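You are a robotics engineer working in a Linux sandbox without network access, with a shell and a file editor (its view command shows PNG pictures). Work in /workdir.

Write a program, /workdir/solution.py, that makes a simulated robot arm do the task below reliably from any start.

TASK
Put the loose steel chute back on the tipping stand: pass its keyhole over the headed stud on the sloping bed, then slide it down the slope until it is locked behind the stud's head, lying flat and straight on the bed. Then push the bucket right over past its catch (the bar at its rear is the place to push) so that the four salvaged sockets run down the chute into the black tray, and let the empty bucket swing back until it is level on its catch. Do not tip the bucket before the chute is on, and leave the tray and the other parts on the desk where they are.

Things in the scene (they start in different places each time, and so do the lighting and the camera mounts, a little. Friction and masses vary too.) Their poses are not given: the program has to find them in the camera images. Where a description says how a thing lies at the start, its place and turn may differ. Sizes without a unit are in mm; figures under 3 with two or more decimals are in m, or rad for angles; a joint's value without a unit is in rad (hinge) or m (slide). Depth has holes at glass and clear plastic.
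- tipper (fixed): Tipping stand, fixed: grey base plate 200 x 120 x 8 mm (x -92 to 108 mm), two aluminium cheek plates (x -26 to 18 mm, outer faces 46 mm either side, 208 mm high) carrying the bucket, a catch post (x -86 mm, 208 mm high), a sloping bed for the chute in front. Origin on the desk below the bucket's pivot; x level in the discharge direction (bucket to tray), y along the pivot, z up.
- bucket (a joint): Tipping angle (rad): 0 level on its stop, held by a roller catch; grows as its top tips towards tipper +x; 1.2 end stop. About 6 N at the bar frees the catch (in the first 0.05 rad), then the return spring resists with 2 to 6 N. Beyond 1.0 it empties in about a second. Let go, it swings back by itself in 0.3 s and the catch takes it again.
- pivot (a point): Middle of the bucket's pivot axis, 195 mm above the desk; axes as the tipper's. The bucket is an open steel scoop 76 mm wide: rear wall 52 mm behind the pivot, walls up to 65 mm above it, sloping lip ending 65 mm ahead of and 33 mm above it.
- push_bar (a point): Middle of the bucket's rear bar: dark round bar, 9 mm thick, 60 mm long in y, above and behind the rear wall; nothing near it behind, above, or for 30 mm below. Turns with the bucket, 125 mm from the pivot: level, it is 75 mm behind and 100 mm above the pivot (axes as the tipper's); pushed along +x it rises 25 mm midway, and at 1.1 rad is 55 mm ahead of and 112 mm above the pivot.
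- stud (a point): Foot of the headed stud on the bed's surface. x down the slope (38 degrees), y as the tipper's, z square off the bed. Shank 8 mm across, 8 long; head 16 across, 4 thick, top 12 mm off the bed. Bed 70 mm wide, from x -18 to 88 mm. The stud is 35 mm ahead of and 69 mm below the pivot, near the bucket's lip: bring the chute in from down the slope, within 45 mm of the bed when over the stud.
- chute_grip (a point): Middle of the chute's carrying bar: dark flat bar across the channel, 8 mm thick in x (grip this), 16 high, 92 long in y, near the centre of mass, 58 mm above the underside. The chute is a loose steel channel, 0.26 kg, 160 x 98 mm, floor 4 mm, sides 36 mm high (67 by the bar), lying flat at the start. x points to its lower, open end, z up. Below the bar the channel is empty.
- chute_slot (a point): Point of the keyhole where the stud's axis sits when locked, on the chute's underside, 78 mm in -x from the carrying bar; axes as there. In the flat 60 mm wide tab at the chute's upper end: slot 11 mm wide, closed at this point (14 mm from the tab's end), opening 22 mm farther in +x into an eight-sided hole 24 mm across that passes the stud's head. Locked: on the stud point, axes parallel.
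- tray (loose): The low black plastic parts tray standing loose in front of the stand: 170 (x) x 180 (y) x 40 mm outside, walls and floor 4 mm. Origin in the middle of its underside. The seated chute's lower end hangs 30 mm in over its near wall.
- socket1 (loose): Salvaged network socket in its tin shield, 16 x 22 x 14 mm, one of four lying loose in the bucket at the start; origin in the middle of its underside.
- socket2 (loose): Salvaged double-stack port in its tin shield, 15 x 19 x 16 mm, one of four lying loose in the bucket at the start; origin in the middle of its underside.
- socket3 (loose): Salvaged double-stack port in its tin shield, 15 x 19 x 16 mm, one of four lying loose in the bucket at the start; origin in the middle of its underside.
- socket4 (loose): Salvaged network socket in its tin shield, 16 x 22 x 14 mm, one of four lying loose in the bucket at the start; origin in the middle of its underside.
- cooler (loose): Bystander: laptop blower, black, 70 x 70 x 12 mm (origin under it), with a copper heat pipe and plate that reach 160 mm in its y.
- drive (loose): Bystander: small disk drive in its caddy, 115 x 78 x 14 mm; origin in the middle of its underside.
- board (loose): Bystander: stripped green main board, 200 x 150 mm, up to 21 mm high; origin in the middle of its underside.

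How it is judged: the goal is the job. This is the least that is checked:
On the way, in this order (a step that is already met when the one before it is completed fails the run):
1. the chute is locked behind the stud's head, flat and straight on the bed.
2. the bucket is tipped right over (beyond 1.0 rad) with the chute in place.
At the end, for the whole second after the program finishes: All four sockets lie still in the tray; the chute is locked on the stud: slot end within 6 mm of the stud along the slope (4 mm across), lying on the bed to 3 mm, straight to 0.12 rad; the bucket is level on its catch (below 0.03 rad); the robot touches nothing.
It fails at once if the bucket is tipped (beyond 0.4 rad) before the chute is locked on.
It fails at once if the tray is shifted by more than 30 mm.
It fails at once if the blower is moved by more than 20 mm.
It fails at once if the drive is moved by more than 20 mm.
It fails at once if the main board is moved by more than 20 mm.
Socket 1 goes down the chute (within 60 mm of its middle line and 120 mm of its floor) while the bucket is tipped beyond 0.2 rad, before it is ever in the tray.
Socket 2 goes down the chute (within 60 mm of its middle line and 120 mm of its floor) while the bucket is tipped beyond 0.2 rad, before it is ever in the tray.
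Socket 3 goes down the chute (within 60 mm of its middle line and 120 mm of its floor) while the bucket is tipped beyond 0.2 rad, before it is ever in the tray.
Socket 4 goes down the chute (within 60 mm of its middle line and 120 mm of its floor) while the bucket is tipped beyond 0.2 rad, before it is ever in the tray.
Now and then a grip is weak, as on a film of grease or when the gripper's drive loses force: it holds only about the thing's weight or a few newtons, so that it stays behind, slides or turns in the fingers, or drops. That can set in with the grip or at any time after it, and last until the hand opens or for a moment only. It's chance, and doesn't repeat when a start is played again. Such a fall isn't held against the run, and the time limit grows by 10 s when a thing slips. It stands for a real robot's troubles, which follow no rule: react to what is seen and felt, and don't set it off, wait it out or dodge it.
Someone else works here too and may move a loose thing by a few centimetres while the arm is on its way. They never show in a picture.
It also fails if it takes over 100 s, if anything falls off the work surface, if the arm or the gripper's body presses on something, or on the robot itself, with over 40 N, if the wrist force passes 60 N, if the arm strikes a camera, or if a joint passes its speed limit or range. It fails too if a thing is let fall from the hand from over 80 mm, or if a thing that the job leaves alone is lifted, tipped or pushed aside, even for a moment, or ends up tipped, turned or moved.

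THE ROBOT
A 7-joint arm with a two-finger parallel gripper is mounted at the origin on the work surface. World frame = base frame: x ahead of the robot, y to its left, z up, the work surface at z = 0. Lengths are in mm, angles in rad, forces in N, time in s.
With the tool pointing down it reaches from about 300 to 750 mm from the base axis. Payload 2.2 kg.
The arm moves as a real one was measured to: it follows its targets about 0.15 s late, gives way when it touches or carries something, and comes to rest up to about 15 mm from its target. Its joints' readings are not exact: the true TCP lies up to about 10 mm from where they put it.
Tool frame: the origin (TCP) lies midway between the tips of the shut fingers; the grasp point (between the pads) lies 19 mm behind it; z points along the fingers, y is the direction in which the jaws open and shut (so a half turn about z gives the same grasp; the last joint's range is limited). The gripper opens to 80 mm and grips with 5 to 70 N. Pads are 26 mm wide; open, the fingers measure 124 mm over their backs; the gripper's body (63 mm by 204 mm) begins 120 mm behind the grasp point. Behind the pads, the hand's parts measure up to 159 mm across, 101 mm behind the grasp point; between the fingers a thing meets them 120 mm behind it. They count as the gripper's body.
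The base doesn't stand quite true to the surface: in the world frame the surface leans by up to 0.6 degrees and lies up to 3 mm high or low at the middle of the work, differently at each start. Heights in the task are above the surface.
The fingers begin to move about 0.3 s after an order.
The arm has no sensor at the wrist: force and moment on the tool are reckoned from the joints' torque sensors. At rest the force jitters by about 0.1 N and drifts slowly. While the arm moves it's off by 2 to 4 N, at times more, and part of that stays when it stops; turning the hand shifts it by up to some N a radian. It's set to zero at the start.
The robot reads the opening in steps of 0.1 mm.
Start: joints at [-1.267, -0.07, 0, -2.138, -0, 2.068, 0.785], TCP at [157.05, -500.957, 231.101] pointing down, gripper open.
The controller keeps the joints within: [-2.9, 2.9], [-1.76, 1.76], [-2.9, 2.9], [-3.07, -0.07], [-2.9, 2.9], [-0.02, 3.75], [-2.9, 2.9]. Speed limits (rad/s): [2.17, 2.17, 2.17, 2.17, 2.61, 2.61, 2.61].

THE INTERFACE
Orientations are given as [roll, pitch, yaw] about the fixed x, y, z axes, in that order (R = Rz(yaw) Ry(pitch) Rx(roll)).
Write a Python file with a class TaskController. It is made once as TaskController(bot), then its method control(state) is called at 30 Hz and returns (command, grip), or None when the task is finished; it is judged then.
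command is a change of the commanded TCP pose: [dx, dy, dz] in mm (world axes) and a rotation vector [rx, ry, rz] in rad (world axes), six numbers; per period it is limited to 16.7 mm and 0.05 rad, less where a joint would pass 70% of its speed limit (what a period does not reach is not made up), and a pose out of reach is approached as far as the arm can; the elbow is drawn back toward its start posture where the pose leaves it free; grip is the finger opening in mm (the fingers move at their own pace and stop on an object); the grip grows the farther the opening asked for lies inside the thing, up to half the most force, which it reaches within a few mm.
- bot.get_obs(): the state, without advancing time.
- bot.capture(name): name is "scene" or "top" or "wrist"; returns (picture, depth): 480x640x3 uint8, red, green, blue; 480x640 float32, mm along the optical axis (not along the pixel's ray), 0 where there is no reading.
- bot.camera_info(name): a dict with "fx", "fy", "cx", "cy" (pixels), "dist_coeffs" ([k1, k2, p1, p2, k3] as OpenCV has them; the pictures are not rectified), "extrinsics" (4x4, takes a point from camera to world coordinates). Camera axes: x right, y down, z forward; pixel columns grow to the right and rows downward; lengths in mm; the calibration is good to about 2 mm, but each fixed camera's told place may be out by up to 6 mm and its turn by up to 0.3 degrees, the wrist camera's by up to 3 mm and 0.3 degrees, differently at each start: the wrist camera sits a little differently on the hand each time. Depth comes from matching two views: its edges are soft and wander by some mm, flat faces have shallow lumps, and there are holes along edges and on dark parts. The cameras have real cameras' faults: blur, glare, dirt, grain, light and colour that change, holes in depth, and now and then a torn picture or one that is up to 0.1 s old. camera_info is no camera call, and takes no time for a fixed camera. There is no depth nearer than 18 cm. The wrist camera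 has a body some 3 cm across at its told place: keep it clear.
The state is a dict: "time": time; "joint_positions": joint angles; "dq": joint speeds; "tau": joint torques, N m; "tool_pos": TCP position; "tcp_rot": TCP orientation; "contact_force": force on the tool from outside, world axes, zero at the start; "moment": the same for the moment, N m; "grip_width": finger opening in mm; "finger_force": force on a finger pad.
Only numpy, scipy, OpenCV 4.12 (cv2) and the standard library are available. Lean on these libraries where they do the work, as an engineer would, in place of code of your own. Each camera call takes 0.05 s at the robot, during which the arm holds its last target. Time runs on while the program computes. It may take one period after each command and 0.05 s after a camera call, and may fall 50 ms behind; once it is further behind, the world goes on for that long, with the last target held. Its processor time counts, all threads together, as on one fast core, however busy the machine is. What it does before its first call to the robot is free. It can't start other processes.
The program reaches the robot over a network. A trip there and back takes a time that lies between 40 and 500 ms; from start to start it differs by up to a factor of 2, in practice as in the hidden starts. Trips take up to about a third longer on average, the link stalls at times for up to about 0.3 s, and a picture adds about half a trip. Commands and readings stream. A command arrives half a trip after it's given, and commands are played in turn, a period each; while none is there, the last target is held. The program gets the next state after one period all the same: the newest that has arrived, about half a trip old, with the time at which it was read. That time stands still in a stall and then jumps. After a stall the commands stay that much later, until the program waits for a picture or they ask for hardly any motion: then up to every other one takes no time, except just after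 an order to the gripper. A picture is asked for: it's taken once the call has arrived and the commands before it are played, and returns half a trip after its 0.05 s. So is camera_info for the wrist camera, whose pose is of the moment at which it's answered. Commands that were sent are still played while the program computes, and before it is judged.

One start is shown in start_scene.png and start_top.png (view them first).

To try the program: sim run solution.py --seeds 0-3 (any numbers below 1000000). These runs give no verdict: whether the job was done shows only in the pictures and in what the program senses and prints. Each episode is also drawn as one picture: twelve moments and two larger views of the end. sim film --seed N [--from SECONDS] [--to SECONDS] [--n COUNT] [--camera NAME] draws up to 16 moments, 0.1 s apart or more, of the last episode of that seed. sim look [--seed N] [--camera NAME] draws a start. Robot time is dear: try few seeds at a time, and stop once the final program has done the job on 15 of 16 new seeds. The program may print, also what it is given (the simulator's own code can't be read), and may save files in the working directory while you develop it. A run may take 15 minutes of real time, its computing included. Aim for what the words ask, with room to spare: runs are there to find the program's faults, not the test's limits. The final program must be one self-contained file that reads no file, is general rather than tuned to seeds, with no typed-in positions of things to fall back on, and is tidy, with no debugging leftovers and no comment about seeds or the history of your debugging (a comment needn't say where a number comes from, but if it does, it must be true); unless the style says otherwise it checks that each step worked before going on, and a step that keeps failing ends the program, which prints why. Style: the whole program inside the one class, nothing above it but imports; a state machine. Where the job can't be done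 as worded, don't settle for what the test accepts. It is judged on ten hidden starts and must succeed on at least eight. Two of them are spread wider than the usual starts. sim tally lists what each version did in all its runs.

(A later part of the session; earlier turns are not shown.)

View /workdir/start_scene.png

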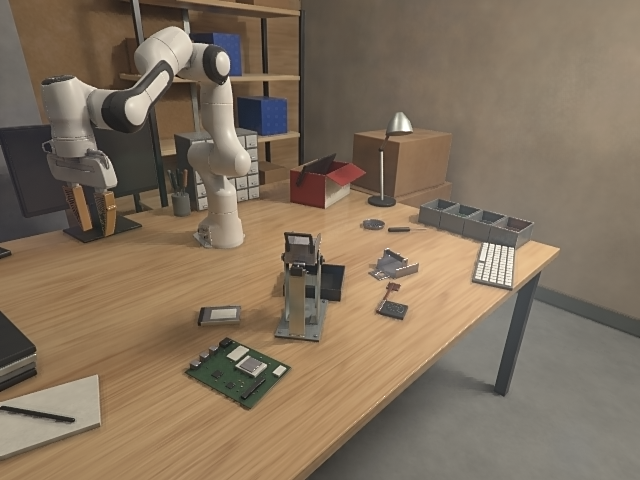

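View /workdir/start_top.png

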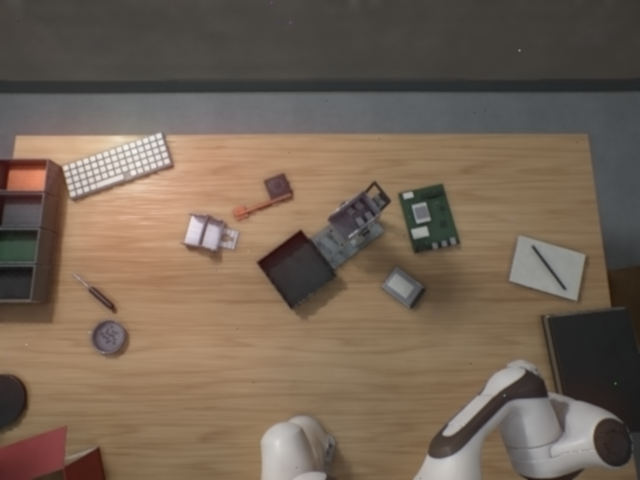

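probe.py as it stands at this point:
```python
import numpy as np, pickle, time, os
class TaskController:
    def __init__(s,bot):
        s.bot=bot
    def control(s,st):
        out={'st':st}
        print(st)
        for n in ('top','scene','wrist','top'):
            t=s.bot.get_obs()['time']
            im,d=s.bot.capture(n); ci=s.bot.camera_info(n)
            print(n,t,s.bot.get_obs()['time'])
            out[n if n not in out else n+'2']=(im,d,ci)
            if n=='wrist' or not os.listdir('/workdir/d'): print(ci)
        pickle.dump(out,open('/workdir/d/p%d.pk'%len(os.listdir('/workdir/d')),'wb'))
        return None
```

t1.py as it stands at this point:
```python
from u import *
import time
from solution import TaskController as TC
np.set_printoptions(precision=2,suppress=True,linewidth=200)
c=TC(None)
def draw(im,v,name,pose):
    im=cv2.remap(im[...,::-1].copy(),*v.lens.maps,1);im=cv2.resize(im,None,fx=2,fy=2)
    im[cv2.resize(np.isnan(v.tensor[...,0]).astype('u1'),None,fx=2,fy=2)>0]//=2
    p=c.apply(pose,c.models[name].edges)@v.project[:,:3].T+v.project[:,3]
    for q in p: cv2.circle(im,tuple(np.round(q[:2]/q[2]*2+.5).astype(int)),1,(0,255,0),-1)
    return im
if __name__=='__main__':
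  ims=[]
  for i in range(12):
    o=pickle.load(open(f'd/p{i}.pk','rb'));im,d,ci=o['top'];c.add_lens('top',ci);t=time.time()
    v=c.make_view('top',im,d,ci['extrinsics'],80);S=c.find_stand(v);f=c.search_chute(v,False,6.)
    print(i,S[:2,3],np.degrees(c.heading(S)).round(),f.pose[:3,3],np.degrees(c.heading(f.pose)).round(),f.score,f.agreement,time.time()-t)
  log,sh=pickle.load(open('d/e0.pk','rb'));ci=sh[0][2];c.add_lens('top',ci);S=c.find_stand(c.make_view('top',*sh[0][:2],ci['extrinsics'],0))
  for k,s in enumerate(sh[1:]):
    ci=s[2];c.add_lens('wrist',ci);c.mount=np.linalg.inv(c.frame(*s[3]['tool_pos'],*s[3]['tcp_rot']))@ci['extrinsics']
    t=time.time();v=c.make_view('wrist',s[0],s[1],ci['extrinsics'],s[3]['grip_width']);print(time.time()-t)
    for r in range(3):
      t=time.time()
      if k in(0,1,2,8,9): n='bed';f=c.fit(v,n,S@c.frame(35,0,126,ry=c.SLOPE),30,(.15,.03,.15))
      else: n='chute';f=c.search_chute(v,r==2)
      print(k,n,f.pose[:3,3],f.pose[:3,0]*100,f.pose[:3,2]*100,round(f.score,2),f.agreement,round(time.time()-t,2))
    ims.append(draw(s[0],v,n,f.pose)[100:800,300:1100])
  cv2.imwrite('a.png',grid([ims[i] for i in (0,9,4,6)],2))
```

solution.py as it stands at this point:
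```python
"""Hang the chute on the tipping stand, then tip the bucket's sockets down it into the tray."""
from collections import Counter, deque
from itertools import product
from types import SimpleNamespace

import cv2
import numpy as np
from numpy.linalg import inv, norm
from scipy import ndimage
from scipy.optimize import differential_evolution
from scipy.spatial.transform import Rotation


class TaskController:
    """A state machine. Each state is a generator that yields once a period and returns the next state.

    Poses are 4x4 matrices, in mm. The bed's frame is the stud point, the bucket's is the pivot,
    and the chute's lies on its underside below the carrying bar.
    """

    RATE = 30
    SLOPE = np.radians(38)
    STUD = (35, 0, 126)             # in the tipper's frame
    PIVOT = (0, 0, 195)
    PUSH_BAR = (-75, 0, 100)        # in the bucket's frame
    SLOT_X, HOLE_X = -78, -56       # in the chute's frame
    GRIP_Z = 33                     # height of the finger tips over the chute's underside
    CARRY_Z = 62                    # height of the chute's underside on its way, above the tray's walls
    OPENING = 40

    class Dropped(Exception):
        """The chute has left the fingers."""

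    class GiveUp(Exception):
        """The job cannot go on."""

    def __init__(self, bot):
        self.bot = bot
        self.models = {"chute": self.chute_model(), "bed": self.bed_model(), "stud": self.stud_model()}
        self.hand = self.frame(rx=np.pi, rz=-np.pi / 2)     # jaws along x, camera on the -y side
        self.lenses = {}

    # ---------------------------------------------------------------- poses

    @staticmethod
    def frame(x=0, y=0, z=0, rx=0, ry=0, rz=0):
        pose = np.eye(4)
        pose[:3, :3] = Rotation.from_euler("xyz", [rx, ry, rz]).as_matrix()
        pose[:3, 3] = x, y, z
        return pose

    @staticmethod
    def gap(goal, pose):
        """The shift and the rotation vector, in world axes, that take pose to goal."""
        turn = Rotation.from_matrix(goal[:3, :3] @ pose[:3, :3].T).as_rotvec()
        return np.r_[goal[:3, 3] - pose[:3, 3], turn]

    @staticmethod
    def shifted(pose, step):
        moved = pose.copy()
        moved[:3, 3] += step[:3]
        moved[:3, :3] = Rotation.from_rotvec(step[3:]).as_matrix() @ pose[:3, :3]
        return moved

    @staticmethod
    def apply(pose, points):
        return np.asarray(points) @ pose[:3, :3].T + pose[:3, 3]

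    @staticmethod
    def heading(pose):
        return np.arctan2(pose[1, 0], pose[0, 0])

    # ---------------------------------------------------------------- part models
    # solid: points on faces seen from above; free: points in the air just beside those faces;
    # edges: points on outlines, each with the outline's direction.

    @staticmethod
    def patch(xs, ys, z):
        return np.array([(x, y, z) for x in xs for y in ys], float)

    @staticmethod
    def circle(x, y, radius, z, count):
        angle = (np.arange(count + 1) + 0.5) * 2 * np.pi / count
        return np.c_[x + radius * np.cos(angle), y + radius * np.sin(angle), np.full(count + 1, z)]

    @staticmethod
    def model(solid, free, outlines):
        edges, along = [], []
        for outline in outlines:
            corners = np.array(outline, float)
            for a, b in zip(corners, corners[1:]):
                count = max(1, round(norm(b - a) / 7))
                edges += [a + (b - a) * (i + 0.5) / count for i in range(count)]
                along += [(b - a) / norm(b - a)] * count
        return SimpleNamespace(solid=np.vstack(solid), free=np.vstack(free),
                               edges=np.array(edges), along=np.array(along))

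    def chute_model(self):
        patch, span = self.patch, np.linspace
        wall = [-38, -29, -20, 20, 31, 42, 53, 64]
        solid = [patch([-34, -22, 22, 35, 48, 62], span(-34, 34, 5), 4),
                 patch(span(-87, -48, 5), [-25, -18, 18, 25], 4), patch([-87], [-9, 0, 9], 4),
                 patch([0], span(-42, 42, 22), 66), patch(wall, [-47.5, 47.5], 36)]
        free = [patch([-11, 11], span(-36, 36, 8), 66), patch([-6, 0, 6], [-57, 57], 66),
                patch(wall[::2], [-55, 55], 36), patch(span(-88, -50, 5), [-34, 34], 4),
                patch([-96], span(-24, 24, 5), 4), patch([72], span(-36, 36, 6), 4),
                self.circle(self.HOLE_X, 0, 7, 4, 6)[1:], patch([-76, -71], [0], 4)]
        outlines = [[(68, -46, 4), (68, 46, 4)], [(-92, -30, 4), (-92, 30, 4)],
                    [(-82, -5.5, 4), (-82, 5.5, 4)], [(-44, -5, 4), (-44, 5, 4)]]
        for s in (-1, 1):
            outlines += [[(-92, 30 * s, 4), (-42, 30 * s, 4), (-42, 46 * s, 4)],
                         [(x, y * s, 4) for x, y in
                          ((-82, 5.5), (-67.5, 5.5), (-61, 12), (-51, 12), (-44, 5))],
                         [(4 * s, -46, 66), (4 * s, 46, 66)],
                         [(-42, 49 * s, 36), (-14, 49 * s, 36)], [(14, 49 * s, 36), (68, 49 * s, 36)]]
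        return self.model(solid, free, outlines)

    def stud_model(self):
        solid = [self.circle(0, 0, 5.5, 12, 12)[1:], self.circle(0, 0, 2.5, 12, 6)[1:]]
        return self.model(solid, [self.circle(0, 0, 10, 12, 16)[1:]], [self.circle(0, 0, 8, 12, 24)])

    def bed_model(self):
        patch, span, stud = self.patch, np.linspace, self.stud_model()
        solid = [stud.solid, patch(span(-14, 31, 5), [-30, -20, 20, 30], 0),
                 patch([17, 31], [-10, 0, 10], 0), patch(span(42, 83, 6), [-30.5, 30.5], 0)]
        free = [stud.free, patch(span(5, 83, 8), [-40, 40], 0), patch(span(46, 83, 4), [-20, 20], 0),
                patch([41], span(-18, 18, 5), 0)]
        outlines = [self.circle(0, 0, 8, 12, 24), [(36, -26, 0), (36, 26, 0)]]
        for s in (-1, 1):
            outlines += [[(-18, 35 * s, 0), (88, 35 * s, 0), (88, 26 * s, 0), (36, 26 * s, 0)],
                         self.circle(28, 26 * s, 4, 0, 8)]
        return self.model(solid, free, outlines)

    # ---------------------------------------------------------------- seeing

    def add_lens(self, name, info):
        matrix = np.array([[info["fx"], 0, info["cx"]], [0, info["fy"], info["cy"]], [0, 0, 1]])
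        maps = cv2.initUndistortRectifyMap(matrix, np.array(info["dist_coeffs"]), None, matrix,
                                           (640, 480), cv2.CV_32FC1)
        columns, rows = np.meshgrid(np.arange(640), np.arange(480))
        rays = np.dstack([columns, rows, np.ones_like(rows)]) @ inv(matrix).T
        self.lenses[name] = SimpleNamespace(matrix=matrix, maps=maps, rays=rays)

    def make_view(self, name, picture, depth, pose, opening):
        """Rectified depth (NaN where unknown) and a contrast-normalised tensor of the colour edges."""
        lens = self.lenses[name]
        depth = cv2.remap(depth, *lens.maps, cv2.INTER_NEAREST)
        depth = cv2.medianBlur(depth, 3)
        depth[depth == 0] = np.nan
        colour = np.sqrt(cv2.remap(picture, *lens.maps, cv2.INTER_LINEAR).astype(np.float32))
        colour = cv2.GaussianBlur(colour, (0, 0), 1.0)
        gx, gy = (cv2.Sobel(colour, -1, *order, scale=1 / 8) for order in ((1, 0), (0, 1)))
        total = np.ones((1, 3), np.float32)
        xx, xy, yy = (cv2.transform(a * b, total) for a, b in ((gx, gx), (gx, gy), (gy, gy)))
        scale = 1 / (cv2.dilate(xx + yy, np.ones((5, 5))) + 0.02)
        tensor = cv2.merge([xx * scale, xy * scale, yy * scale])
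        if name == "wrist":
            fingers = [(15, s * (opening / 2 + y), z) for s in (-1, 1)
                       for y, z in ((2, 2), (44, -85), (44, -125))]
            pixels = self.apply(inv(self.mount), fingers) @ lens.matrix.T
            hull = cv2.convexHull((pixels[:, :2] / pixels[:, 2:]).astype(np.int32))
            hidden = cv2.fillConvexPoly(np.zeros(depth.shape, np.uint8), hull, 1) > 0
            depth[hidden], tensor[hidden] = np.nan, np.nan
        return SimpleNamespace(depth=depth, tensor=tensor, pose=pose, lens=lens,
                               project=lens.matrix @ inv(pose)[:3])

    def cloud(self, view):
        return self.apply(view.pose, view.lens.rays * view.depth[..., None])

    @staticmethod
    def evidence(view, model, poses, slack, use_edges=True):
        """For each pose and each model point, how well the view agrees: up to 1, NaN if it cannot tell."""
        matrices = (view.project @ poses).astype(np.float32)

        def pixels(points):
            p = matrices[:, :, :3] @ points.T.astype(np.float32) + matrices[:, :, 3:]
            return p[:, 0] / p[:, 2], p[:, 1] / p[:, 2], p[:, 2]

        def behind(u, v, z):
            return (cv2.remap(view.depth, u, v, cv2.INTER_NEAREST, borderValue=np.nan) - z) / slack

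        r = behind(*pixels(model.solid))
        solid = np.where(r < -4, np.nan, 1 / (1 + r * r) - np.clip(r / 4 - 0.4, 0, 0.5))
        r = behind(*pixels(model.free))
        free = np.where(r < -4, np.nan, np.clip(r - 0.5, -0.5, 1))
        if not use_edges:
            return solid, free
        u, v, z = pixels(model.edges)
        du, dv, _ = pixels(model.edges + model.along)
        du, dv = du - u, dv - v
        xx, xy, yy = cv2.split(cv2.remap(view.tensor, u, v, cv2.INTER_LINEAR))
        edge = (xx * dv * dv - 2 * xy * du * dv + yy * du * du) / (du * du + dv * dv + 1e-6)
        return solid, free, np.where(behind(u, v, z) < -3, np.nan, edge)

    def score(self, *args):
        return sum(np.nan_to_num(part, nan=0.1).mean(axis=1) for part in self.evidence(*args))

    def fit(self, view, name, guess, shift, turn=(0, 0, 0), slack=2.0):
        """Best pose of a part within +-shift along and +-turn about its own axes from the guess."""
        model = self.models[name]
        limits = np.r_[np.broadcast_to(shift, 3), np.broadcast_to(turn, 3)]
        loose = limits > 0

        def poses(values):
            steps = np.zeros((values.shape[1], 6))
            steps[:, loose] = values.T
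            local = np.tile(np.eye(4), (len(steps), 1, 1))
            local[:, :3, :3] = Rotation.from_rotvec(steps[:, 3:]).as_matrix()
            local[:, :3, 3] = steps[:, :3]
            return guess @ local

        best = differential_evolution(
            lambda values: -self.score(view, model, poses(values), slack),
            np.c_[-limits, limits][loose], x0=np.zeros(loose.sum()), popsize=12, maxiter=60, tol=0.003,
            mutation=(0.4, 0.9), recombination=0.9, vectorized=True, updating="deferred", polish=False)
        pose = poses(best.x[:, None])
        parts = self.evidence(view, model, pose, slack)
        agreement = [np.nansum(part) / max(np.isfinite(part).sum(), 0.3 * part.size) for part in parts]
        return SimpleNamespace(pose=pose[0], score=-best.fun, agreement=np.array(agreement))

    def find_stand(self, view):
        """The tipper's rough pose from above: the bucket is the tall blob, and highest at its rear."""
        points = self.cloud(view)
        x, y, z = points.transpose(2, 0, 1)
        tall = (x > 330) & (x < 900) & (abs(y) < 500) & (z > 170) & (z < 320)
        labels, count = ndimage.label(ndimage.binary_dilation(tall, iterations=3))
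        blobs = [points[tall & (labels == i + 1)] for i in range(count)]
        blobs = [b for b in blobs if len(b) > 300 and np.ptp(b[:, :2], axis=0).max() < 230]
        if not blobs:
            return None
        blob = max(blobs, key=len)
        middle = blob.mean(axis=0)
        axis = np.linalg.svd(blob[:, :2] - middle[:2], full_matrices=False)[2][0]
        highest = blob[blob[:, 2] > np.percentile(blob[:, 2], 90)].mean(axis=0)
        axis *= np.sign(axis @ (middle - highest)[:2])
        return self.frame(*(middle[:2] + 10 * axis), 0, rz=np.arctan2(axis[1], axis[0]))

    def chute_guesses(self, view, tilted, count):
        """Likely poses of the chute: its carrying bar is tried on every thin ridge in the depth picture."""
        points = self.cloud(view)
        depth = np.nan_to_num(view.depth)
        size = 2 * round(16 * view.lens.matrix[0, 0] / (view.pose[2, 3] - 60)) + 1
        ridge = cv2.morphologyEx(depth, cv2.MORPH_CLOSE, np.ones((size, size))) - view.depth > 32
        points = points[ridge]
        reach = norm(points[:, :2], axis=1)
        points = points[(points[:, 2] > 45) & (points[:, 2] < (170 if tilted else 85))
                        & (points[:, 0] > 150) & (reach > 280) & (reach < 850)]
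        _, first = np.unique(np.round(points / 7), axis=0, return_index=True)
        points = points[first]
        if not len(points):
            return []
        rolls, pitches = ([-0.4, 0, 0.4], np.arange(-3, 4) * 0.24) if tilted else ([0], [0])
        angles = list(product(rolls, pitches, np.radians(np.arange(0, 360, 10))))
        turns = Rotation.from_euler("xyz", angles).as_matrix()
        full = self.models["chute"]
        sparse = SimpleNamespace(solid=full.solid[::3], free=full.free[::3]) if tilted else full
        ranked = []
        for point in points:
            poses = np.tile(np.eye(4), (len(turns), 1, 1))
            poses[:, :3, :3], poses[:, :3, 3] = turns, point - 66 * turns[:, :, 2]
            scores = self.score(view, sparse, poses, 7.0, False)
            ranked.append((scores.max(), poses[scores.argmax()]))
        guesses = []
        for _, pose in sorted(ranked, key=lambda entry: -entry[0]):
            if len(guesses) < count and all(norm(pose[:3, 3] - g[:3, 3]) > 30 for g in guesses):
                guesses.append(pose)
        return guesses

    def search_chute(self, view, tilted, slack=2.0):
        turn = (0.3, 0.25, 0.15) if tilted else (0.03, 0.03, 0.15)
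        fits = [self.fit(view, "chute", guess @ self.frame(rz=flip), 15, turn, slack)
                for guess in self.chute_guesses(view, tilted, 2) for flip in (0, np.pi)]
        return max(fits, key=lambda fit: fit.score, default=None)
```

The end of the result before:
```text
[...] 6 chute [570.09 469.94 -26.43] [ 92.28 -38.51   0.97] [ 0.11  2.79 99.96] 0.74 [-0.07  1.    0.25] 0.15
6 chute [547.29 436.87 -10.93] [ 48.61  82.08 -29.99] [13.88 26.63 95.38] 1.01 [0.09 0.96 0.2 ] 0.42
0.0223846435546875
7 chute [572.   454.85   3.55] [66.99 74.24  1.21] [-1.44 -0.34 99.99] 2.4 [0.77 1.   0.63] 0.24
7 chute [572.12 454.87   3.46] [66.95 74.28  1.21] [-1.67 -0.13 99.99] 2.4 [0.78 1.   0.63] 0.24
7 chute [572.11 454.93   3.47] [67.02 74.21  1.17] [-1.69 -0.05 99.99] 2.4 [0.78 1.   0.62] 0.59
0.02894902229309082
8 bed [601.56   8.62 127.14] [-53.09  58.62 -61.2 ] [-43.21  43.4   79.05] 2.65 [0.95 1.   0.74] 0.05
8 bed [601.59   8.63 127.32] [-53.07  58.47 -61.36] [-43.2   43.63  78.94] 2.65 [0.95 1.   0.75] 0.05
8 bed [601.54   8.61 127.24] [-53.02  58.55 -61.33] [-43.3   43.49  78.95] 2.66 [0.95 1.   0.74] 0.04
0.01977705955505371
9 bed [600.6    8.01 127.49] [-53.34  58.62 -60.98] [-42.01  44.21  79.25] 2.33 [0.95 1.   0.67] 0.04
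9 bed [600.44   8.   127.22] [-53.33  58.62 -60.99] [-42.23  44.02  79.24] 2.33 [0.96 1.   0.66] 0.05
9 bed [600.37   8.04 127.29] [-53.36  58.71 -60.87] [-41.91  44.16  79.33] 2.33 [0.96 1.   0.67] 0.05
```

```bash
cd /workdir; python3 - <<'E'
s=open('solution.py').read()
s=s.replace('''        points = points[(points[:, 2] > 45) & (points[:, 2] < (170 if tilted else 85))
''','''        x, y, _ = self.apply(inv(self.stand), points).T
        on_stand = (x > -130) & (x < 112) & (abs(y) < 75)
        points = points[(points[:, 2] > 42) & (points[:, 2] < (170 if tilted else 85)) & ~on_stand
''')
s=s.replace('''        self.lenses = {}
''','''        self.lenses = {}
        for name in ("top", "wrist"):
            info = bot.camera_info(name)
            self.add_lens(name, info)
        self.history = deque(maxlen=60)
        self.read(bot.get_obs())
        self.mount = inv(self.tcp) @ info["extrinsics"]
        self.target = self.tcp.copy()       # the pose commanded so far
        self.bias = np.zeros(6)             # what the command must add for the arm to arrive
        self.grip = 80
        self.holding = False
        self.setbacks = Counter()
        self.stand = self.bed = self.chute = self.held = self.home = self.bucket = None
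        self.state = "survey"
        self.machine = self.run()

    def control(self, state):
        self.read(state)
        before = self.target
        if not next(self.machine, False) is None:
            return None
        return self.gap(self.target, before), self.grip

    def read(self, state):
        self.obs = state
        self.tcp = self.frame(*state["tool_pos"], *state["tcp_rot"])
        if not self.history or state["time"] > self.history[-1][0]:
            self.history.append((state["time"], self.tcp))

    def run(self):
        try:
            while self.state != "done":
                try:
                    self.state = yield from getattr(self, self.state)()
                except self.Dropped:
                    self.holding = False
                    self.state = self.retry("the chute slipped out of the fingers", "back_off", 4)
            print("Done: the chute is locked on, the bucket is empty and level.")
        except self.GiveUp as reason:
            print(f"Stopped in state '{self.state}': {reason}.")

    def retry(self, reason, state, limit=3):
        """Counts a setback and names the state to go on in; too many of a kind end the program."""
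        self.setbacks[reason] += 1
        if self.setbacks[reason] > limit:
            raise self.GiveUp(f"{reason}, {limit + 1} times")
        print(f"{self.obs['time']:.1f} s: {reason}; going to '{state}'.")
        return state
''')
s+='''
    def look(self, name="wrist"):
        picture, depth = self.bot.capture(name)
        self.read(self.bot.get_obs())
        pose = self.tcp @ self.mount if name == "wrist" else self.bot.camera_info(name)["extrinsics"]
        return self.make_view(name, picture, depth, pose, self.obs["grip_width"])

    @staticmethod
    def trusted(fit):
        return fit is not None and bool(np.all(fit.agreement > (0.5, 0.7, 0.35)))

    def see_held_chute(self, view):
        """Measures the chute's pose, and with it how the chute sits in the hand."""
        fit = self.fit(view, "chute", self.tcp @ self.held, (5, 6, 6), 0.06)
        if not self.trusted(fit):
            fit = self.fit(view, "chute", self.tcp @ self.held, (20, 30, 25), (0.5, 0.3, 0.15), 4.0)
            fit = self.fit(view, "chute", fit.pose, 5, 0.06)
        if self.trusted(fit):
            self.chute, self.held = fit.pose, inv(self.tcp) @ fit.pose
        return self.trusted(fit)

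    def see_stud(self, view, name="stud"):
        """Renews the bed's place, as the arm's readings are out by a different amount in each posture."""
        fit = self.fit(view, name, self.bed, (7, 7, 3.5) if name == "stud" else 10)
        if self.trusted(fit):
            self.bed = fit.pose
        return self.trusted(fit)

    def seating(self):
        """Where the chute's slot point lies in the bed's frame, and how the chute is turned there."""
        slot = inv(self.bed) @ self.chute @ self.frame(self.SLOT_X)
        return slot[:3, 3], Rotation.from_matrix(slot[:3, :3]).as_rotvec()

    def threaded(self):
        (x, y, z), _ = self.seating()
        return -29 < x < 5 and abs(y) < 8 and z < 7

    def locked(self, tilt=0.04):
        (x, y, z), turn = self.seating()
        return abs(x) < 3 and abs(y) < 3 and abs(z) < 2.5 and norm(turn[:2]) < tilt and abs(turn[2]) < 0.07

    # ---------------------------------------------------------------- moving

    def tick(self):
        yield
        if self.holding and self.obs["grip_width"] < 4:
            raise self.Dropped

    def pause(self, seconds):
        for _ in range(round(seconds * self.RATE)):
            yield from self.tick()

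    def rest(self):
        """Waits until the commands sent have been played and the arm is still."""
        self.bot.camera_info("wrist")
        start = self.bot.get_obs()["time"]
        for _ in range(2 * self.RATE):
            yield from self.tick()
            now = self.obs["time"]
            earlier = [pose for time, pose in self.history if start <= time <= now - 0.12]
            if earlier and norm(self.tcp[:3, 3] - earlier[-1][:3, 3]) < 0.4:
                return

    def travel(self, *goals, speed=250, spin=1.0):
        """One smooth move through the goals, with rounded corners; stops if the hand meets something."""
        knots = [self.target] + [self.shifted(goal, self.bias) for goal in goals]
        steps = [self.gap(b, a) for a, b in zip(knots, knots[1:])]
        spans = np.array([max(norm(s[:3]) / speed, norm(s[3:]) / spin, 0.1) for s in steps])
        ramp = min(0.5, spans.min())
        ends = np.cumsum(spans)
        times = np.arange(1, np.ceil((ends[-1] + ramp) * self.RATE) + 1) / self.RATE
        for time in times:
            window = time - np.linspace(0, ramp, 30)[:, None]
            shares = np.clip((window - ends + spans) / spans, 0, 1).mean(axis=0)
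            pose = knots[0]
            for share, step in zip(shares, steps):
                pose = self.shifted(pose, share * step)
            self.target = pose
            yield from self.tick()
            if norm(self.obs["contact_force"]) > 30:
                self.target, self.bias = self.tcp, np.zeros(6)
                yield from self.rest()
                raise self.Blocked

    def go(self, *goals, **pace):
        """A long move; the small errors it ends with are left."""
        self.bias = np.zeros(6)
        yield from self.travel(*goals, **pace)
        yield from self.rest()

    def nudge(self, goal, speed=60):
        """A short move by just the difference between the goal and where the arm really is."""
        self.bias = self.gap(self.target, self.tcp)
        yield from self.travel(goal, speed=speed, spin=0.4)
        yield from self.rest()

    def reach(self, goal, tolerance, speed=60, tries=3):
        for _ in range(tries):
            error = self.gap(goal, self.tcp)
            if norm(error[:3]) < tolerance and norm(error[3:]) < tolerance / 80:
                return
            yield from self.nudge(goal, speed)

    def set_grip(self, opening):
        """Orders the fingers and waits until they stand."""
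        self.grip = opening
        yield from self.pause(0.3)
        self.bot.camera_info("wrist")
        yield from self.pause(0.15)
        for _ in range(12):
            width = self.obs["grip_width"]
            yield from self.pause(0.13)
            if abs(self.obs["grip_width"] - width) < 0.3:
                return

    def over(self, pose, height):
        """The hand's pose square above a part's origin."""
        return pose @ self.frame(z=height) @ self.hand

    def placing(self, x, z):
        """The hand's pose that puts the held chute's slot point at (x, 0, z) of the bed's frame."""
        return self.bed @ self.frame(x - self.SLOT_X, 0, z) @ inv(self.held)

    def level(self, pose, z):
        return self.frame(pose[0, 3], pose[1, 3], z, rz=self.heading(pose))

    # ---------------------------------------------------------------- states

    def survey(self):
        """Finds the stand and the chute roughly, from above."""
        yield from self.tick()
        view = self.look("top")
        self.stand = self.find_stand(view)
        if self.stand is None:
            return self.retry("the stand is not seen from above", "survey")
        fit = self.search_chute(view, False, 6.0)
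        if fit is None:
            return self.retry("the chute is not seen from above", "survey")
        self.chute = self.level(fit.pose, 0)
        if self.chute[:3, 0] @ self.stand[:3, 0] < 0:
            self.chute = self.chute @ self.frame(rz=np.pi)
        self.bed = self.stand @ self.frame(*self.STUD, ry=self.SLOPE)
        post = self.over(self.bed @ self.frame(95), 140)
        self.grip = self.OPENING
        yield from self.go(self.frame(330, -330, 390, np.pi, 0, -0.6),
                           self.shifted(post, [-40, 0, 210, 0, 0, 0]), post, speed=380)
        return "measure_bed"

    def measure_bed(self):
        view = self.look()
        rough = self.fit(view, "bed", self.bed, 30, (0.2, 0.03, 0.2), 3.0)
        fit = self.fit(view, "bed", rough.pose, 4, 0.03)
        if not self.trusted(fit):
            yield from self.nudge(self.over(self.bed @ self.frame(*np.random.uniform((70, -10), (110, 30))), 140))
            return self.retry("the bed is not recognised", "measure_bed")
        self.bed = fit.pose
        self.stand = self.bed @ inv(self.frame(*self.STUD, ry=self.SLOPE))
        yield from self.go(self.over(self.chute, 170), speed=380)
        return "find_chute"

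    def find_chute(self):
        view = self.look()
        fit = self.search_chute(view, False)
        if not self.trusted(fit):
            fit = self.search_chute(view, True)
        if not self.trusted(fit):
            return self.retry("the chute is not in the wrist camera's view", "find_chute")
        self.chute = fit.pose
        yield from self.go(self.over(self.chute, 100), speed=150)
        return "grasp"

    def grasp(self):
        """Takes a last look from just above the bar, then goes down around it and shuts the fingers."""
        fit = self.fit(self.look(), "chute", self.chute, 8, 0.08)
        if not self.trusted(fit):
            yield from self.go(self.over(self.chute, 190))
            return self.retry("the chute is no longer where it was", "find_chute")
        self.chute = fit.pose
        goal = self.over(self.chute, self.GRIP_Z)
        yield from self.nudge(goal, 100)
        yield from self.reach(goal, 2.5, tries=2)
        yield from self.set_grip(0)
        if not 6 < self.obs["grip_width"] < 11:
            return self.retry("the fingers did not shut on the bar", "back_off")
        self.held = inv(self.over(np.eye(4), self.GRIP_Z))
        self.holding = True
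        return "lift"

    def lift(self):
        self.home = self.chute
        yield from self.go(self.level(self.chute, self.CARRY_Z) @ inv(self.held), speed=120)
        if not self.see_held_chute(self.look()):
            return self.retry("the chute is not seen in the hand", "done")
        return "carry"

    def carry(self):
        """Over the tray, where the chute is tilted, and up the slope to just short of the stud."""
        before = self.stand @ self.frame(250, 0, self.CARRY_Z + 15) @ inv(self.held)
        yield from self.go(before, self.placing(75, 45), self.placing(26, 28), speed=200, spin=0.7)
        return "aim"

    def aim(self):
        """Measures the chute and the bed in one picture and brings the keyhole over the stud."""
        view = self.look()
        if not (self.see_held_chute(view) and self.see_stud(view, "bed")):
            return self.retry("the chute or the stud is not recognised", "aim")
        yield from self.nudge(self.placing(self.SLOT_X - self.HOLE_X, 24))
        yield from self.nudge(self.placing(self.SLOT_X - self.HOLE_X, 16))
        return "thread"

    def thread(self):
        """Centres the hole on the stud's head, which shows through it, and lowers the chute to the bed."""
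        hole = self.SLOT_X - self.HOLE_X
        for _ in range(4):
            view = self.look()
            if not self.see_held_chute(view):
                return self.retry("the chute is not seen in the hand", "thread")
            self.see_stud(view)
            (x, y, z), turn = self.seating()
            if np.hypot(x - hole, y) < 1.8 and norm(turn) < 0.04:
                break
            yield from self.nudge(self.placing(hole, 15))
        yield from self.nudge(self.placing(hole, 8), 30)
        yield from self.nudge(self.placing(hole, -2), 30)
        view = self.look()
        if self.see_held_chute(view) and self.see_stud(view) and self.seating()[0][2] < 3:
            return "slide"
        yield from self.nudge(self.placing(hole, 17))
        return self.retry("the keyhole did not go over the stud", "thread")

    def slide(self):
        yield from self.nudge(self.placing(3, -2), 30)
        view = self.look()
        if self.see_held_chute(view) and self.see_stud(view) and self.locked():
            return "release"
        return self.retry("the chute did not slide home", "slide")

    def release(self):
        self.holding = False
        yield from self.set_grip(self.OPENING)
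        yield from self.go(self.over(self.chute, 110), speed=120)
        view = self.look()
        fit = self.fit(view, "chute", self.chute, 8, 0.08)
        self.chute = fit.pose
        if self.trusted(fit) and self.see_stud(view) and self.locked():
            return "tip"
        return self.retry("the chute does not lie locked", "done")

    def pushing(self, x, z):
        """The hand's pose with its shut finger tips at (x, 0, z) from the pivot, leaning towards the base."""
        return self.stand @ self.frame(*self.PIVOT) @ self.frame(x, 0, z, rx=np.pi - 0.3)

    def behind_bar(self, angle):
        x, _, z = self.apply(self.frame(ry=angle), self.PUSH_BAR)
        return self.pushing(x - 17.5, z - 16)

    def tip(self):
        self.grip = 0
        yield from self.go(self.over(self.chute, 220), self.pushing(60, 190), self.pushing(-110, 160))
        self.look()
        yield from self.go(self.behind_bar(0) @ self.frame(-20), speed=120)
        yield from self.reach(self.behind_bar(0) @ self.frame(-12), 2)
        self.look()
        yield from self.travel(*[self.behind_bar(a) for a in np.linspace(0, 1.15, 9)], speed=60)
        yield from self.rest()
        yield from self.reach(self.behind_bar(1.15), 2)
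        self.look()
        yield from self.pause(1)
        yield from self.nudge(self.behind_bar(1.15) @ self.frame(8))
        yield from self.nudge(self.behind_bar(1.15) @ self.frame(14))
        self.look()
        self.bias = np.zeros(6)
        yield from self.travel(*[self.behind_bar(a) for a in np.linspace(1.1, 0, 9)],
                               self.behind_bar(0) @ self.frame(-20), speed=100)
        yield from self.go(self.pushing(-110, 160))
        self.look()
        yield from self.go(self.pushing(-20, 170))
        self.look()
        yield from self.go(self.pushing(150, 150))
        self.look()
        return "done"
'''
s=s.replace('''    class GiveUp''','''    class Blocked(Exception):
        """The hand has run into something."""

    class GiveUp''')
open('solution.py','w').write(s)
E
cat > dbg.py <<'E'

import pickle,os,time as _t
np.set_printoptions(precision=1,suppress=True,linewidth=200)
_B=TaskController
class _Bot:
    def __init__(s,b): s.b=b; s.shots=[]
    def get_obs(s): return s.b.get_obs()
    def camera_info(s,n): return s.b.camera_info(n)
    def capture(s,n):
        r=s.b.capture(n); s.shots.append(dict(name=n,im=r[0],d=r[1],fits=[])); return r
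class TaskController(_B):
    def __init__(s,bot):
        s.log=[]; s.last=None; s.out=[]; super().__init__(_Bot(bot))
    def p(s,*a): s.out.append('%.1f '%s.obs['time']+' '.join(map(str,a)))
    def retry(s,r,st,*a,**k): s.p('RETRY',r); return super().retry(r,st,*a,**k)
    def control(s,st):
        try: r=super().control(st)
        except Exception:
            import traceback; print(traceback.format_exc()); r=None
        s.log.append((dict(st),s.target,s.state,s.grip))
        if s.state!=s.last: s.p('==',s.state); s.last=s.state
        if r is None:
            n='/workdir/d/r%03d'%len([f for f in os.listdir('/workdir/d') if f[0]=='r' and f.endswith('pk')])
            pickle.dump((s.log,s.bot.shots,s.mount,{k:(v.matrix,v.maps) for k,v in s.lenses.items()}),open(n+'.pk','wb')); open(n+'.txt','w').write('\n'.join(s.out)+'\n'); print(n,'end %.1f'%st['time'])
        return r
    def look(s,name='wrist'):
        v=super().look(name); s.bot.shots[-1].update(pose=v.pose,obs=s.obs,stand=s.stand,bed=s.bed,state=s.state); s.p('look',len(s.bot.shots)-1); return v
    def fit(s,view,name,guess,*a,**k):
        f=super().fit(view,name,guess,*a,**k); s.bot.shots[-1]['fits'].append((name,f.pose,f.score)); d=inv(guess)@f.pose
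        s.p('   fit',name,d[:3,3],Rotation.from_matrix(d[:3,:3]).as_rotvec()*1e3,(f.agreement*100).round().astype(int)); return f
    def seating(s):
        r=super().seating(); s.p('   seating',r[0],r[1]*1e3); return r
    def travel(s,*g,**k):
        s.goal=g[-1]; yield from super().travel(*g,**k)
    def rest(s):
        t=s.obs['time']; yield from super().rest()
        e=s.gap(s.tcp,s.goal);R=s.goal[:3,:3]
        s.p(' rest %.1f'%(s.obs['time']-t),'err(tool)',e[:3]@R,e[3:]@R*1e3,'F',s.obs['contact_force']@R,'w %.1f ff %.1f'%(s.obs['grip_width'],s.obs['finger_force']),'q',s.obs['joint_positions'])
E
cat > go.sh <<'E'
cat solution.py dbg.py > dev.py; sim run dev.py --seeds $1
E
sed -i 's/^c=TC(None)/c=TC.__new__(TC);c.lenses={};c.models={"chute": c.chute_model(), "bed": c.bed_model(), "stud": c.stud_model()}/; s/S=c.find_stand(/c.stand=S=c.find_stand(/' t1.py; python3 t1.py | head -12
```

```text
0 [ 625.63 -230.15] 113.0 [ 763.62 -338.92    2.99] 129.0 1.0183355808258057 [0.11 0.94 0.15] 0.3622872829437256
1 [ 551.18 -144.86] 108.0 [502.78 442.28  -0.65] 103.0 1.2376750707626343 [0.09 0.91 0.24] 0.27237892150878906
2 [617.14  -9.3 ] 130.0 [520.24 467.13   4.6 ] 65.0 1.286241888999939 [0.08 0.95 0.26] 0.25324511528015137
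3 [616.37 -70.77] 127.0 [623.14 286.97 -22.35] 116.0 0.9916767477989197 [0.56 0.5  0.55] 0.31102657318115234
4 [567.49 -30.22] 109.0 [452.86 409.92   3.52] 97.0 1.5736701488494873 [0.22 0.89 0.47] 0.2704625129699707
5 [ 636.7  -106.12] 115.0 [508.16 389.94   7.69] 106.0 1.2884317636489868 [0.37 0.51 0.44] 0.30751824378967285
6 [ 573.9  -145.82] 120.0 [431.86 430.22   6.73] 120.0 1.308319091796875 [0.11 0.91 0.33] 0.3278989791870117
7 [ 611.53 -201.16] 117.0 [513.83 278.87 -12.66] 112.0 1.0746266841888428 [0.38 0.26 0.52] 0.3099997043609619
8 [565.63 -88.76] 129.0 [ 352.22 -722.74    6.02] -133.0 1.1130143404006958 [0.15 0.89 0.18] 0.3459627628326416
9 [ 649.62 -132.86] 131.0 [567.89 343.69   3.37] -26.0 1.1653510332107544 [0.27 0.9  0.16] 0.29584813117980957
10 [ 575.11 -100.99] 119.0 [490.44 351.13  13.43] 106.0 1.4108705520629883 [0.34 0.59 0.49] 0.35491037368774414
11 [546.01 -65.89] 113.0 [335.57 267.67   3.17] 141.0 1.103684902191162 [-0.02  0.89  0.33] 0.34162020683288574
```

```bash
cd /workdir; python3 - <<'E'
s=open('solution.py').read()
s=s.replace('''    def chute_guesses(''','''    def spot_chute(self, view):
        """The chute's rough pose from above, where only its bar and walls show, as a blurred H in the heights."""
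        cell, x0, y0 = 3, 150, -750
        x, y = np.meshgrid(np.arange(x0, 900, cell), np.arange(y0, 750, cell))
        grid = np.dstack([x, y, np.full_like(x, 50)])
        pixels = grid @ view.project[:, :3].T + view.project[:, 3]
        heights = cv2.remap(self.cloud(view)[..., 2].astype(np.float32),
                            (pixels[..., :2] / pixels[..., 2:]).astype(np.float32), None, cv2.INTER_NEAREST)
        nearest = ndimage.distance_transform_edt(np.isnan(heights), return_distances=False, return_indices=True)
        heights = np.clip(heights[tuple(nearest)] - np.nanmedian(heights), 0, 120)
        u, v = np.meshgrid(*[np.arange(-25, 26) * cell] * 2)
        matches = []
        for yaw in self.heading(self.stand) + np.radians(np.arange(-90, 90, 6)):
            along, across = abs(u * np.cos(yaw) + v * np.sin(yaw)), abs(v * np.cos(yaw) - u * np.sin(yaw))
            shape = np.maximum(58 * ((along < 7) & (across < 52)), 22 * ((along < 50) & (abs(across - 47) < 4)))
            template = cv2.GaussianBlur(shape.astype(np.float32), (0, 0), 1)
            _, likeness, _, corner = cv2.minMaxLoc(
                1 - cv2.matchTemplate(heights, template, cv2.TM_SQDIFF) / (template ** 2).sum())
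            matches.append((likeness, x0 + (corner[0] + 25) * cell, y0 + (corner[1] + 25) * cell, yaw))
        likeness, x, y, yaw = max(matches)
        self.likeness = likeness
        return self.frame(x, y, rz=yaw) if likeness > 0.3 else None

    def chute_guesses(''')
s=s.replace('''        fit = self.search_chute(view, False, 6.0)
        if fit is None:
            return self.retry("the chute is not seen from above", "survey")
        self.chute = self.level(fit.pose, 0)
        if self.chute[:3, 0] @ self.stand[:3, 0] < 0:
            self.chute = self.chute @ self.frame(rz=np.pi)
''','''        self.chute = self.spot_chute(view)
        if self.chute is None:
            return self.retry("the chute is not seen from above", "survey")
''').replace("tilted, slack=2.0):","tilted):").replace("15, turn, slack)","15, turn)")
open('solution.py','w').write(s)
E
cat > t2.py <<'E'
from t1 import *
for i in range(12):
  for k in ('top','top2'):
    o=pickle.load(open(f'd/p{i}.pk','rb'));im,d,ci=o[k];c.add_lens('top',ci);t=time.time()
    v=c.make_view('top',im,d,ci['extrinsics'],80);c.stand=S=c.find_stand(v);f=c.spot_chute(v)
    print(i,S[:2,3],np.degrees(c.heading(S)).round(),f[:2,3],np.degrees(c.heading(f)).round(),c.likeness,time.time()-t)
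E
python3 t2.py
```

```text
0 [ 625.63 -230.15] 113.0 [423. 603.] 143.0 0.5028421878814697 0.14648890495300293
0 [ 626.42 -233.14] 112.0 [609.  27.] 22.0 0.5048904418945312 0.12814092636108398
1 [ 551.18 -144.86] 108.0 [465. 435.] 108.0 0.67520672082901 0.13242459297180176
1 [ 550.3  -143.11] 114.0 [468. 435.] 102.0 0.5346561074256897 0.14327669143676758
2 [617.14  -9.3 ] 130.0 [540. 465.] 76.0 0.7915933728218079 0.1461501121520996
2 [613.95  -8.2 ] 128.0 [540. 465.] 74.0 0.8429906368255615 0.12648510932922363
3 [616.37 -70.77] 127.0 [621. 282.] 115.0 0.7235828042030334 0.13710618019104004
3 [621.36 -78.32] 127.0 [618. 282.] 115.0 0.6964402198791504 0.12563371658325195
4 [567.49 -30.22] 109.0 [453. 417.] 97.0 0.7048001289367676 0.14615249633789062
4 [566.11 -28.72] 112.0 [450. 414.] 94.0 0.7326834201812744 0.16822433471679688
5 [ 636.7  -106.12] 115.0 [513. 399.] 109.0 0.7007079720497131 0.1447277069091797
5 [ 637.02 -105.08] 116.0 [513. 399.] 110.0 0.7317431569099426 0.17045903205871582
6 [ 573.9  -145.82] 120.0 [450. 444.] 126.0 0.6803120970726013 0.15782761573791504
6 [ 572.77 -144.49] 118.0 [450. 444.] 124.0 0.75770503282547 0.16881322860717773
7 [ 611.53 -201.16] 117.0 [513. 276.] 111.0 0.738317608833313 0.14950966835021973
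7 [ 611.51 -201.91] 115.0 [513. 276.] 115.0 0.6285431385040283 0.1524362564086914
8 [565.63 -88.76] 129.0 [429. 360.] 105.0 0.8215875029563904 0.15982794761657715
8 [563.58 -85.67] 128.0 [429. 360.] 110.0 0.7892158031463623 0.15827417373657227
9 [ 649.62 -132.86] 131.0 [426.  -6.] 47.0 0.42764830589294434 0.1562356948852539
9 [ 647.11 -132.12] 131.0 [603. 360.] 77.0 0.6918140649795532 0.1561567783355713
10 [ 575.11 -100.99] 119.0 [492. 357.] 107.0 0.6429345011711121 0.15019607543945312
10 [ 575.76 -102.78] 112.0 [492. 360.] 106.0 0.5938951373100281 0.1329975128173828
11 [546.01 -65.89] 113.0 [360. 300.] 137.0 0.6785367131233215 0.13498449325561523
11 [545.11 -66.79] 111.0 [357. 300.] 141.0 0.7680047750473022 0.1374802589416504
```

```bash
cd /workdir; sed -i 's/self.likeness = likeness/self.likeness = likeness; self.hh = heights/' solution.py; cat >> t2.py <<'E'
    if i in (0,1,9): globals().setdefault('L',[]).append(cv2.resize(col(c.hh.T[::-1,::-1]+1e-3,0,90),None,fx=1.4,fy=1.4))
cv2.imwrite('a.png',grid(L,2))
E
python3 t2.py >/dev/null
```

View /workdir/a.png

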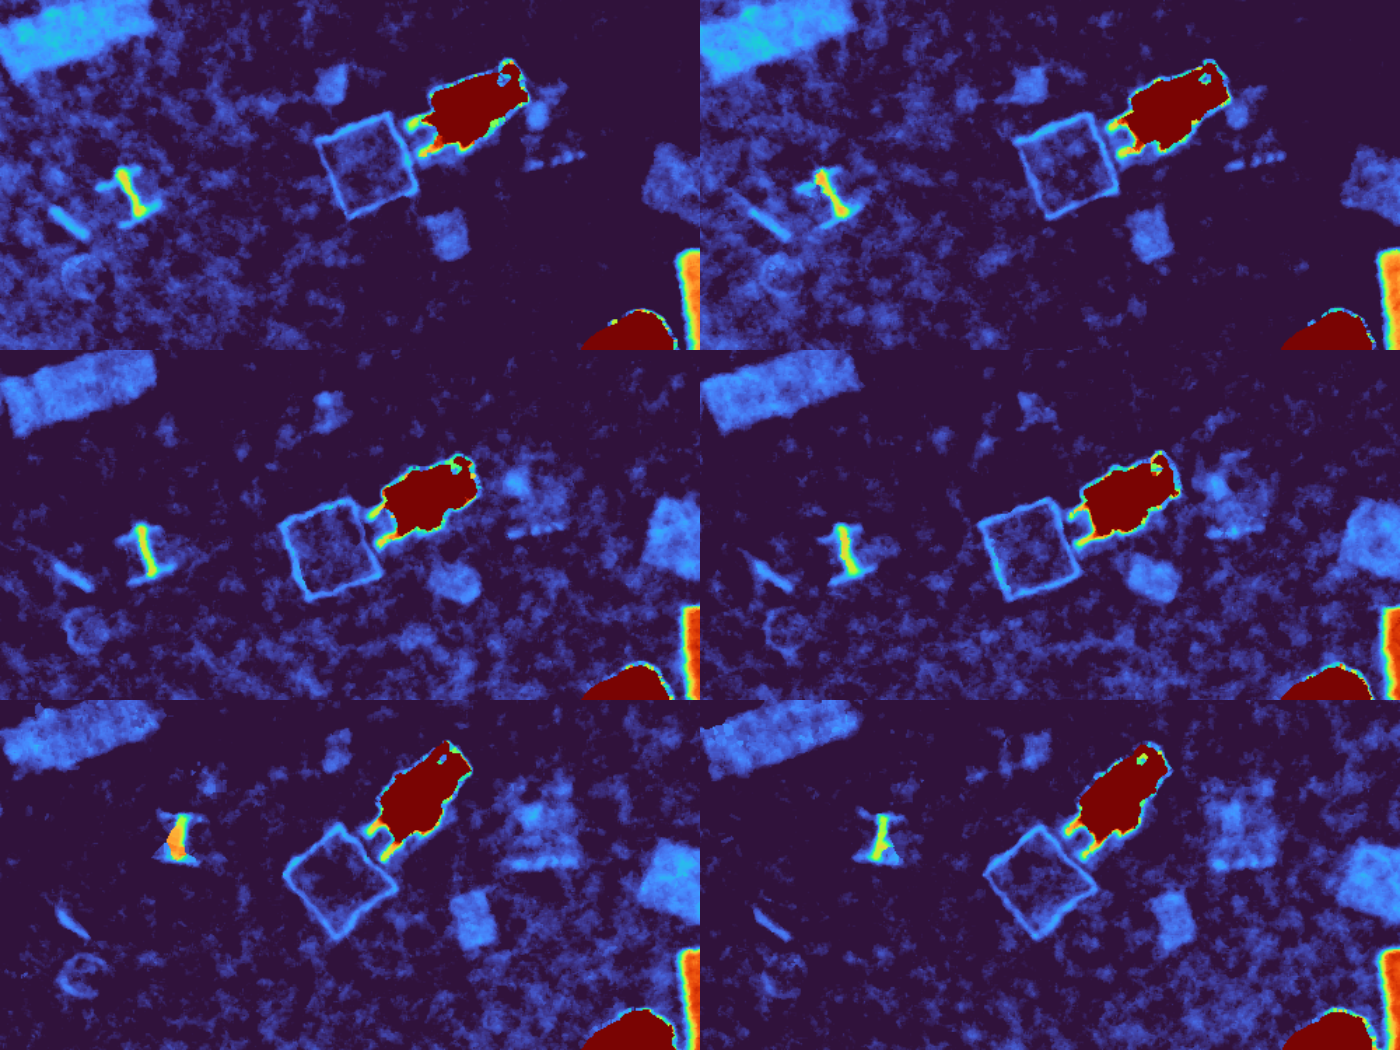

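```bash
cd /workdir; python3 - <<'E'
s=open('solution.py').read()
a=s.index('    def find_stand(');b=s.index('    def chute_guesses(')
s=s[:a]+'''    @staticmethod
    def blobs(points, mask):
        labels, count = ndimage.label(ndimage.binary_dilation(mask, iterations=3))
        return [points[mask][labels[mask] == i + 1] for i in range(count)]

    @staticmethod
    def long_axis(blob):
        """A blob's middle, and the direction and length of its longest extent on the desk."""
        middle = blob[:, :2].mean(axis=0)
        axis = np.linalg.svd(blob[:, :2] - middle, full_matrices=False)[2][0]
        return middle, axis, np.ptp(blob[:, :2] @ axis)

    def spot_stand(self, view):
        """The tipper's rough pose from above: the bucket is the tall blob, and highest at its rear."""
        points = self.cloud(view)
        x, y, z = points.transpose(2, 0, 1)
        tall = (x > 330) & (x < 900) & (abs(y) < 500) & (z > 170) & (z < 320)
        blobs = [b for b in self.blobs(points, tall) if len(b) > 300 and self.long_axis(b)[2] < 230]
        if not blobs:
            return None
        blob = max(blobs, key=len)
        middle, axis, _ = self.long_axis(blob)
        rear = blob[blob[:, 2] > np.percentile(blob[:, 2], 90), :2].mean(axis=0)
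        axis *= np.sign(axis @ (middle - rear))
        return self.frame(*(middle + 10 * axis), rz=np.arctan2(axis[1], axis[0]))

    def spot_chute(self, view):
        """The chute's rough pose from above, where little but its carrying bar stands out from the desk.

        Which end is which is left to the wrist camera; the stand's direction is assumed.
        """
        points = self.cloud(view)
        x, y, z = points.transpose(2, 0, 1)
        reach = np.hypot(x, y)
        desk = np.nanmedian(z[(x > 200) & (reach < 800)])
        bars = []
        for blob in self.blobs(points, z > desk + 36):
            middle, axis, length = self.long_axis(blob)
            if 70 < length < 135 and 45 < np.percentile(blob[:, 2], 90) - desk < 85 \\
                    and middle[0] > 150 and 280 < norm(middle) < 850 and len(blob) > 40:
                bars.append((abs(length - 98), middle, np.array([axis[1], -axis[0]])))
        if not bars:
            return None
        _, middle, axis = min(bars, key=lambda bar: bar[0])
        axis *= np.sign(axis @ self.stand[:2, 0])
        return self.frame(*middle, rz=np.arctan2(axis[1], axis[0]))

'''+s[b:]
s=s.replace('find_stand','spot_stand')
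open('solution.py','w').write(s)
E
sed -i 's/find_stand/spot_stand/' t1.py t2.py; head -6 t2.py | sed 's/c.likeness,//' > t; mv t t2.py; python3 t2.py && sh go.sh 1-1; cat d/r000.txt
```

```text
0 [ 625.63 -230.15] 113.0 [483.82 466.48] 116.0 0.11188650131225586
0 [ 626.42 -233.14] 112.0 [478.18 462.05] 121.0 0.0910956859588623
1 [ 551.18 -144.86] 108.0 [470.03 437.29] 105.0 0.08569097518920898
1 [ 550.3  -143.11] 114.0 [466.05 435.08] 104.0 0.10283470153808594
2 [617.14  -9.3 ] 130.0 [542.51 465.7 ] 76.0 0.07455778121948242
2 [613.95  -8.2 ] 128.0 [544.66 465.23] 74.0 0.07991909980773926
3 [616.37 -70.77] 127.0 [624.87 284.82] 116.0 0.08678030967712402
3 [621.36 -78.32] 127.0 [623.6  284.94] 116.0 0.08596348762512207
4 [567.49 -30.22] 109.0 [452.28 416.51] 97.0 0.08470368385314941
4 [566.11 -28.72] 112.0 [459.1  416.14] 98.0 0.08868908882141113
5 [ 636.7  -106.12] 115.0 [517.52 399.93] 107.0 0.0871129035949707
5 [ 637.02 -105.08] 116.0 [516.82 399.65] 111.0 0.08605504035949707
6 [ 573.9  -145.82] 120.0 [448.76 444.62] 124.0 0.09446954727172852
6 [ 572.77 -144.49] 118.0 [450.38 445.42] 123.0 0.10033345222473145
7 [ 611.53 -201.16] 117.0 [505.93 273.07] 110.0 0.09162235260009766
7 [ 611.51 -201.91] 115.0 [510.79 275.31] 112.0 0.09789562225341797
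8 [565.63 -88.76] 129.0 [429.44 360.09] 107.0 0.09745430946350098
8 [563.58 -85.67] 128.0 [427.27 360.27] 106.0 0.09829592704772949
9 [ 649.62 -132.86] 131.0 [599.37 361.73] 85.0 0.07420921325683594
9 [ 647.11 -132.12] 131.0 [600.87 363.25] 80.0 0.08954548835754395
10 [ 575.11 -100.99] 119.0 [493.88 355.53] 107.0 0.09429311752319336
10 [ 575.76 -102.78] 112.0 [492.11 354.3 ] 107.0 0.08864760398864746
11 [546.01 -65.89] 113.0 [359.39 304.6 ] 141.0 0.0931236743927002
11 [545.11 -66.79] 111.0 [359.38 303.97] 142.0 0.10267901420593262
seed 1: ran (14.39 s, 0.29 s of it while the program computed)
  peaks (forces smoothed over 0.04 s; joint_speed as a share of its limit): {'wrist_N': 3.15, 'joint_speed': 0.45}
  printed:
    12.9 s: the fingers did not shut on the bar; going to 'back_off'.
    Traceback (most recent call last):
      File "/workdir/dev.py", line 650, in control
        try: r=super().control(st)
               ~~~~~~~~~~~~~~~^^^^
      File "/workdir/dev.py", line 63, in control
        if not next(self.machine, False) is None:
               ~~~~^^^^^^^^^^^^^^^^^^^^^
      File "/workdir/dev.py", line 77, in run
        self.state = yield from getattr(self, self.state)()
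                                ~~~~~~~^^^^^^^^^^^^^^^^^^
    AttributeError: 'TaskController' object has no attribute 'back_off'
    
    /workdir/d/r000 end 12.9
seed 1 drawn, picture: /workdir/pics/film_14_1.png
1 run
0.1 == survey
0.4 look 0
5.3  rest 1.5 err(tool) [ 0.7 -2.6 -0.8] [ 12.7  18.1 -12.2] F [ 3.9 -4.9 -3.7] w 39.9 ff 0.0 q [-0.3 -0.2  0.8 -2.5 -0.7  2.4  1.1]
5.7 look 1
5.7    fit bed [-11.7  -1.2  -6.7] [-15.9   0.8   3.6] [ 97 100  69]
5.7    fit bed [0. 0. 0.] [ 2.3 -1.6 -1. ] [ 94 100  69]
5.7 == measure_bed
8.0  rest 0.6 err(tool) [3.2 0.3 1.8] [  9.3  21.2 -24.6] F [ 1.9 -3.1 -0.9] w 39.9 ff 0.0 q [ 0.4  0.6  0.4 -1.4 -0.3  2.   1.9]
8.4 look 2
8.4    fit chute [ 2.3  2.9 -0.1] [-7.8 -6.1 21.8] [ 85 100  63]
8.4    fit chute [-3.1  0.9  0.3] [ 3.4 17.3 38.4] [55 71 24]
8.4    fit chute [1.9 5.9 0.4] [ 8.5 -7.8 45. ] [41 94 28]
8.4    fit chute [ -1.  -13.9   0.7] [12.3 -0.8 52.1] [33 75 27]
8.4 == find_chute
10.0  rest 0.5 err(tool) [-0.   3.9  1.3] [-23.3   1.8  -7.2] F [-0.5 -3.6 -0.8] w 39.9 ff 0.0 q [ 0.5  0.7  0.2 -1.5 -0.2  2.1  1.9]
10.3 look 3
10.3    fit chute [-0.8  0.9  0.3] [-7.6 -1.3  3.2] [ 91 100  64]
10.3 == grasp
11.9  rest 0.4 err(tool) [-0.6  0.8 -2.2] [-1.4  0.8  9.2] F [ 1.  -2.9  0.3] w 39.9 ff 0.0 q [ 0.6  0.7  0.1 -1.5 -0.1  2.2  1.9]
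12.9 RETRY the fingers did not shut on the bar
12.9 == back_off
```

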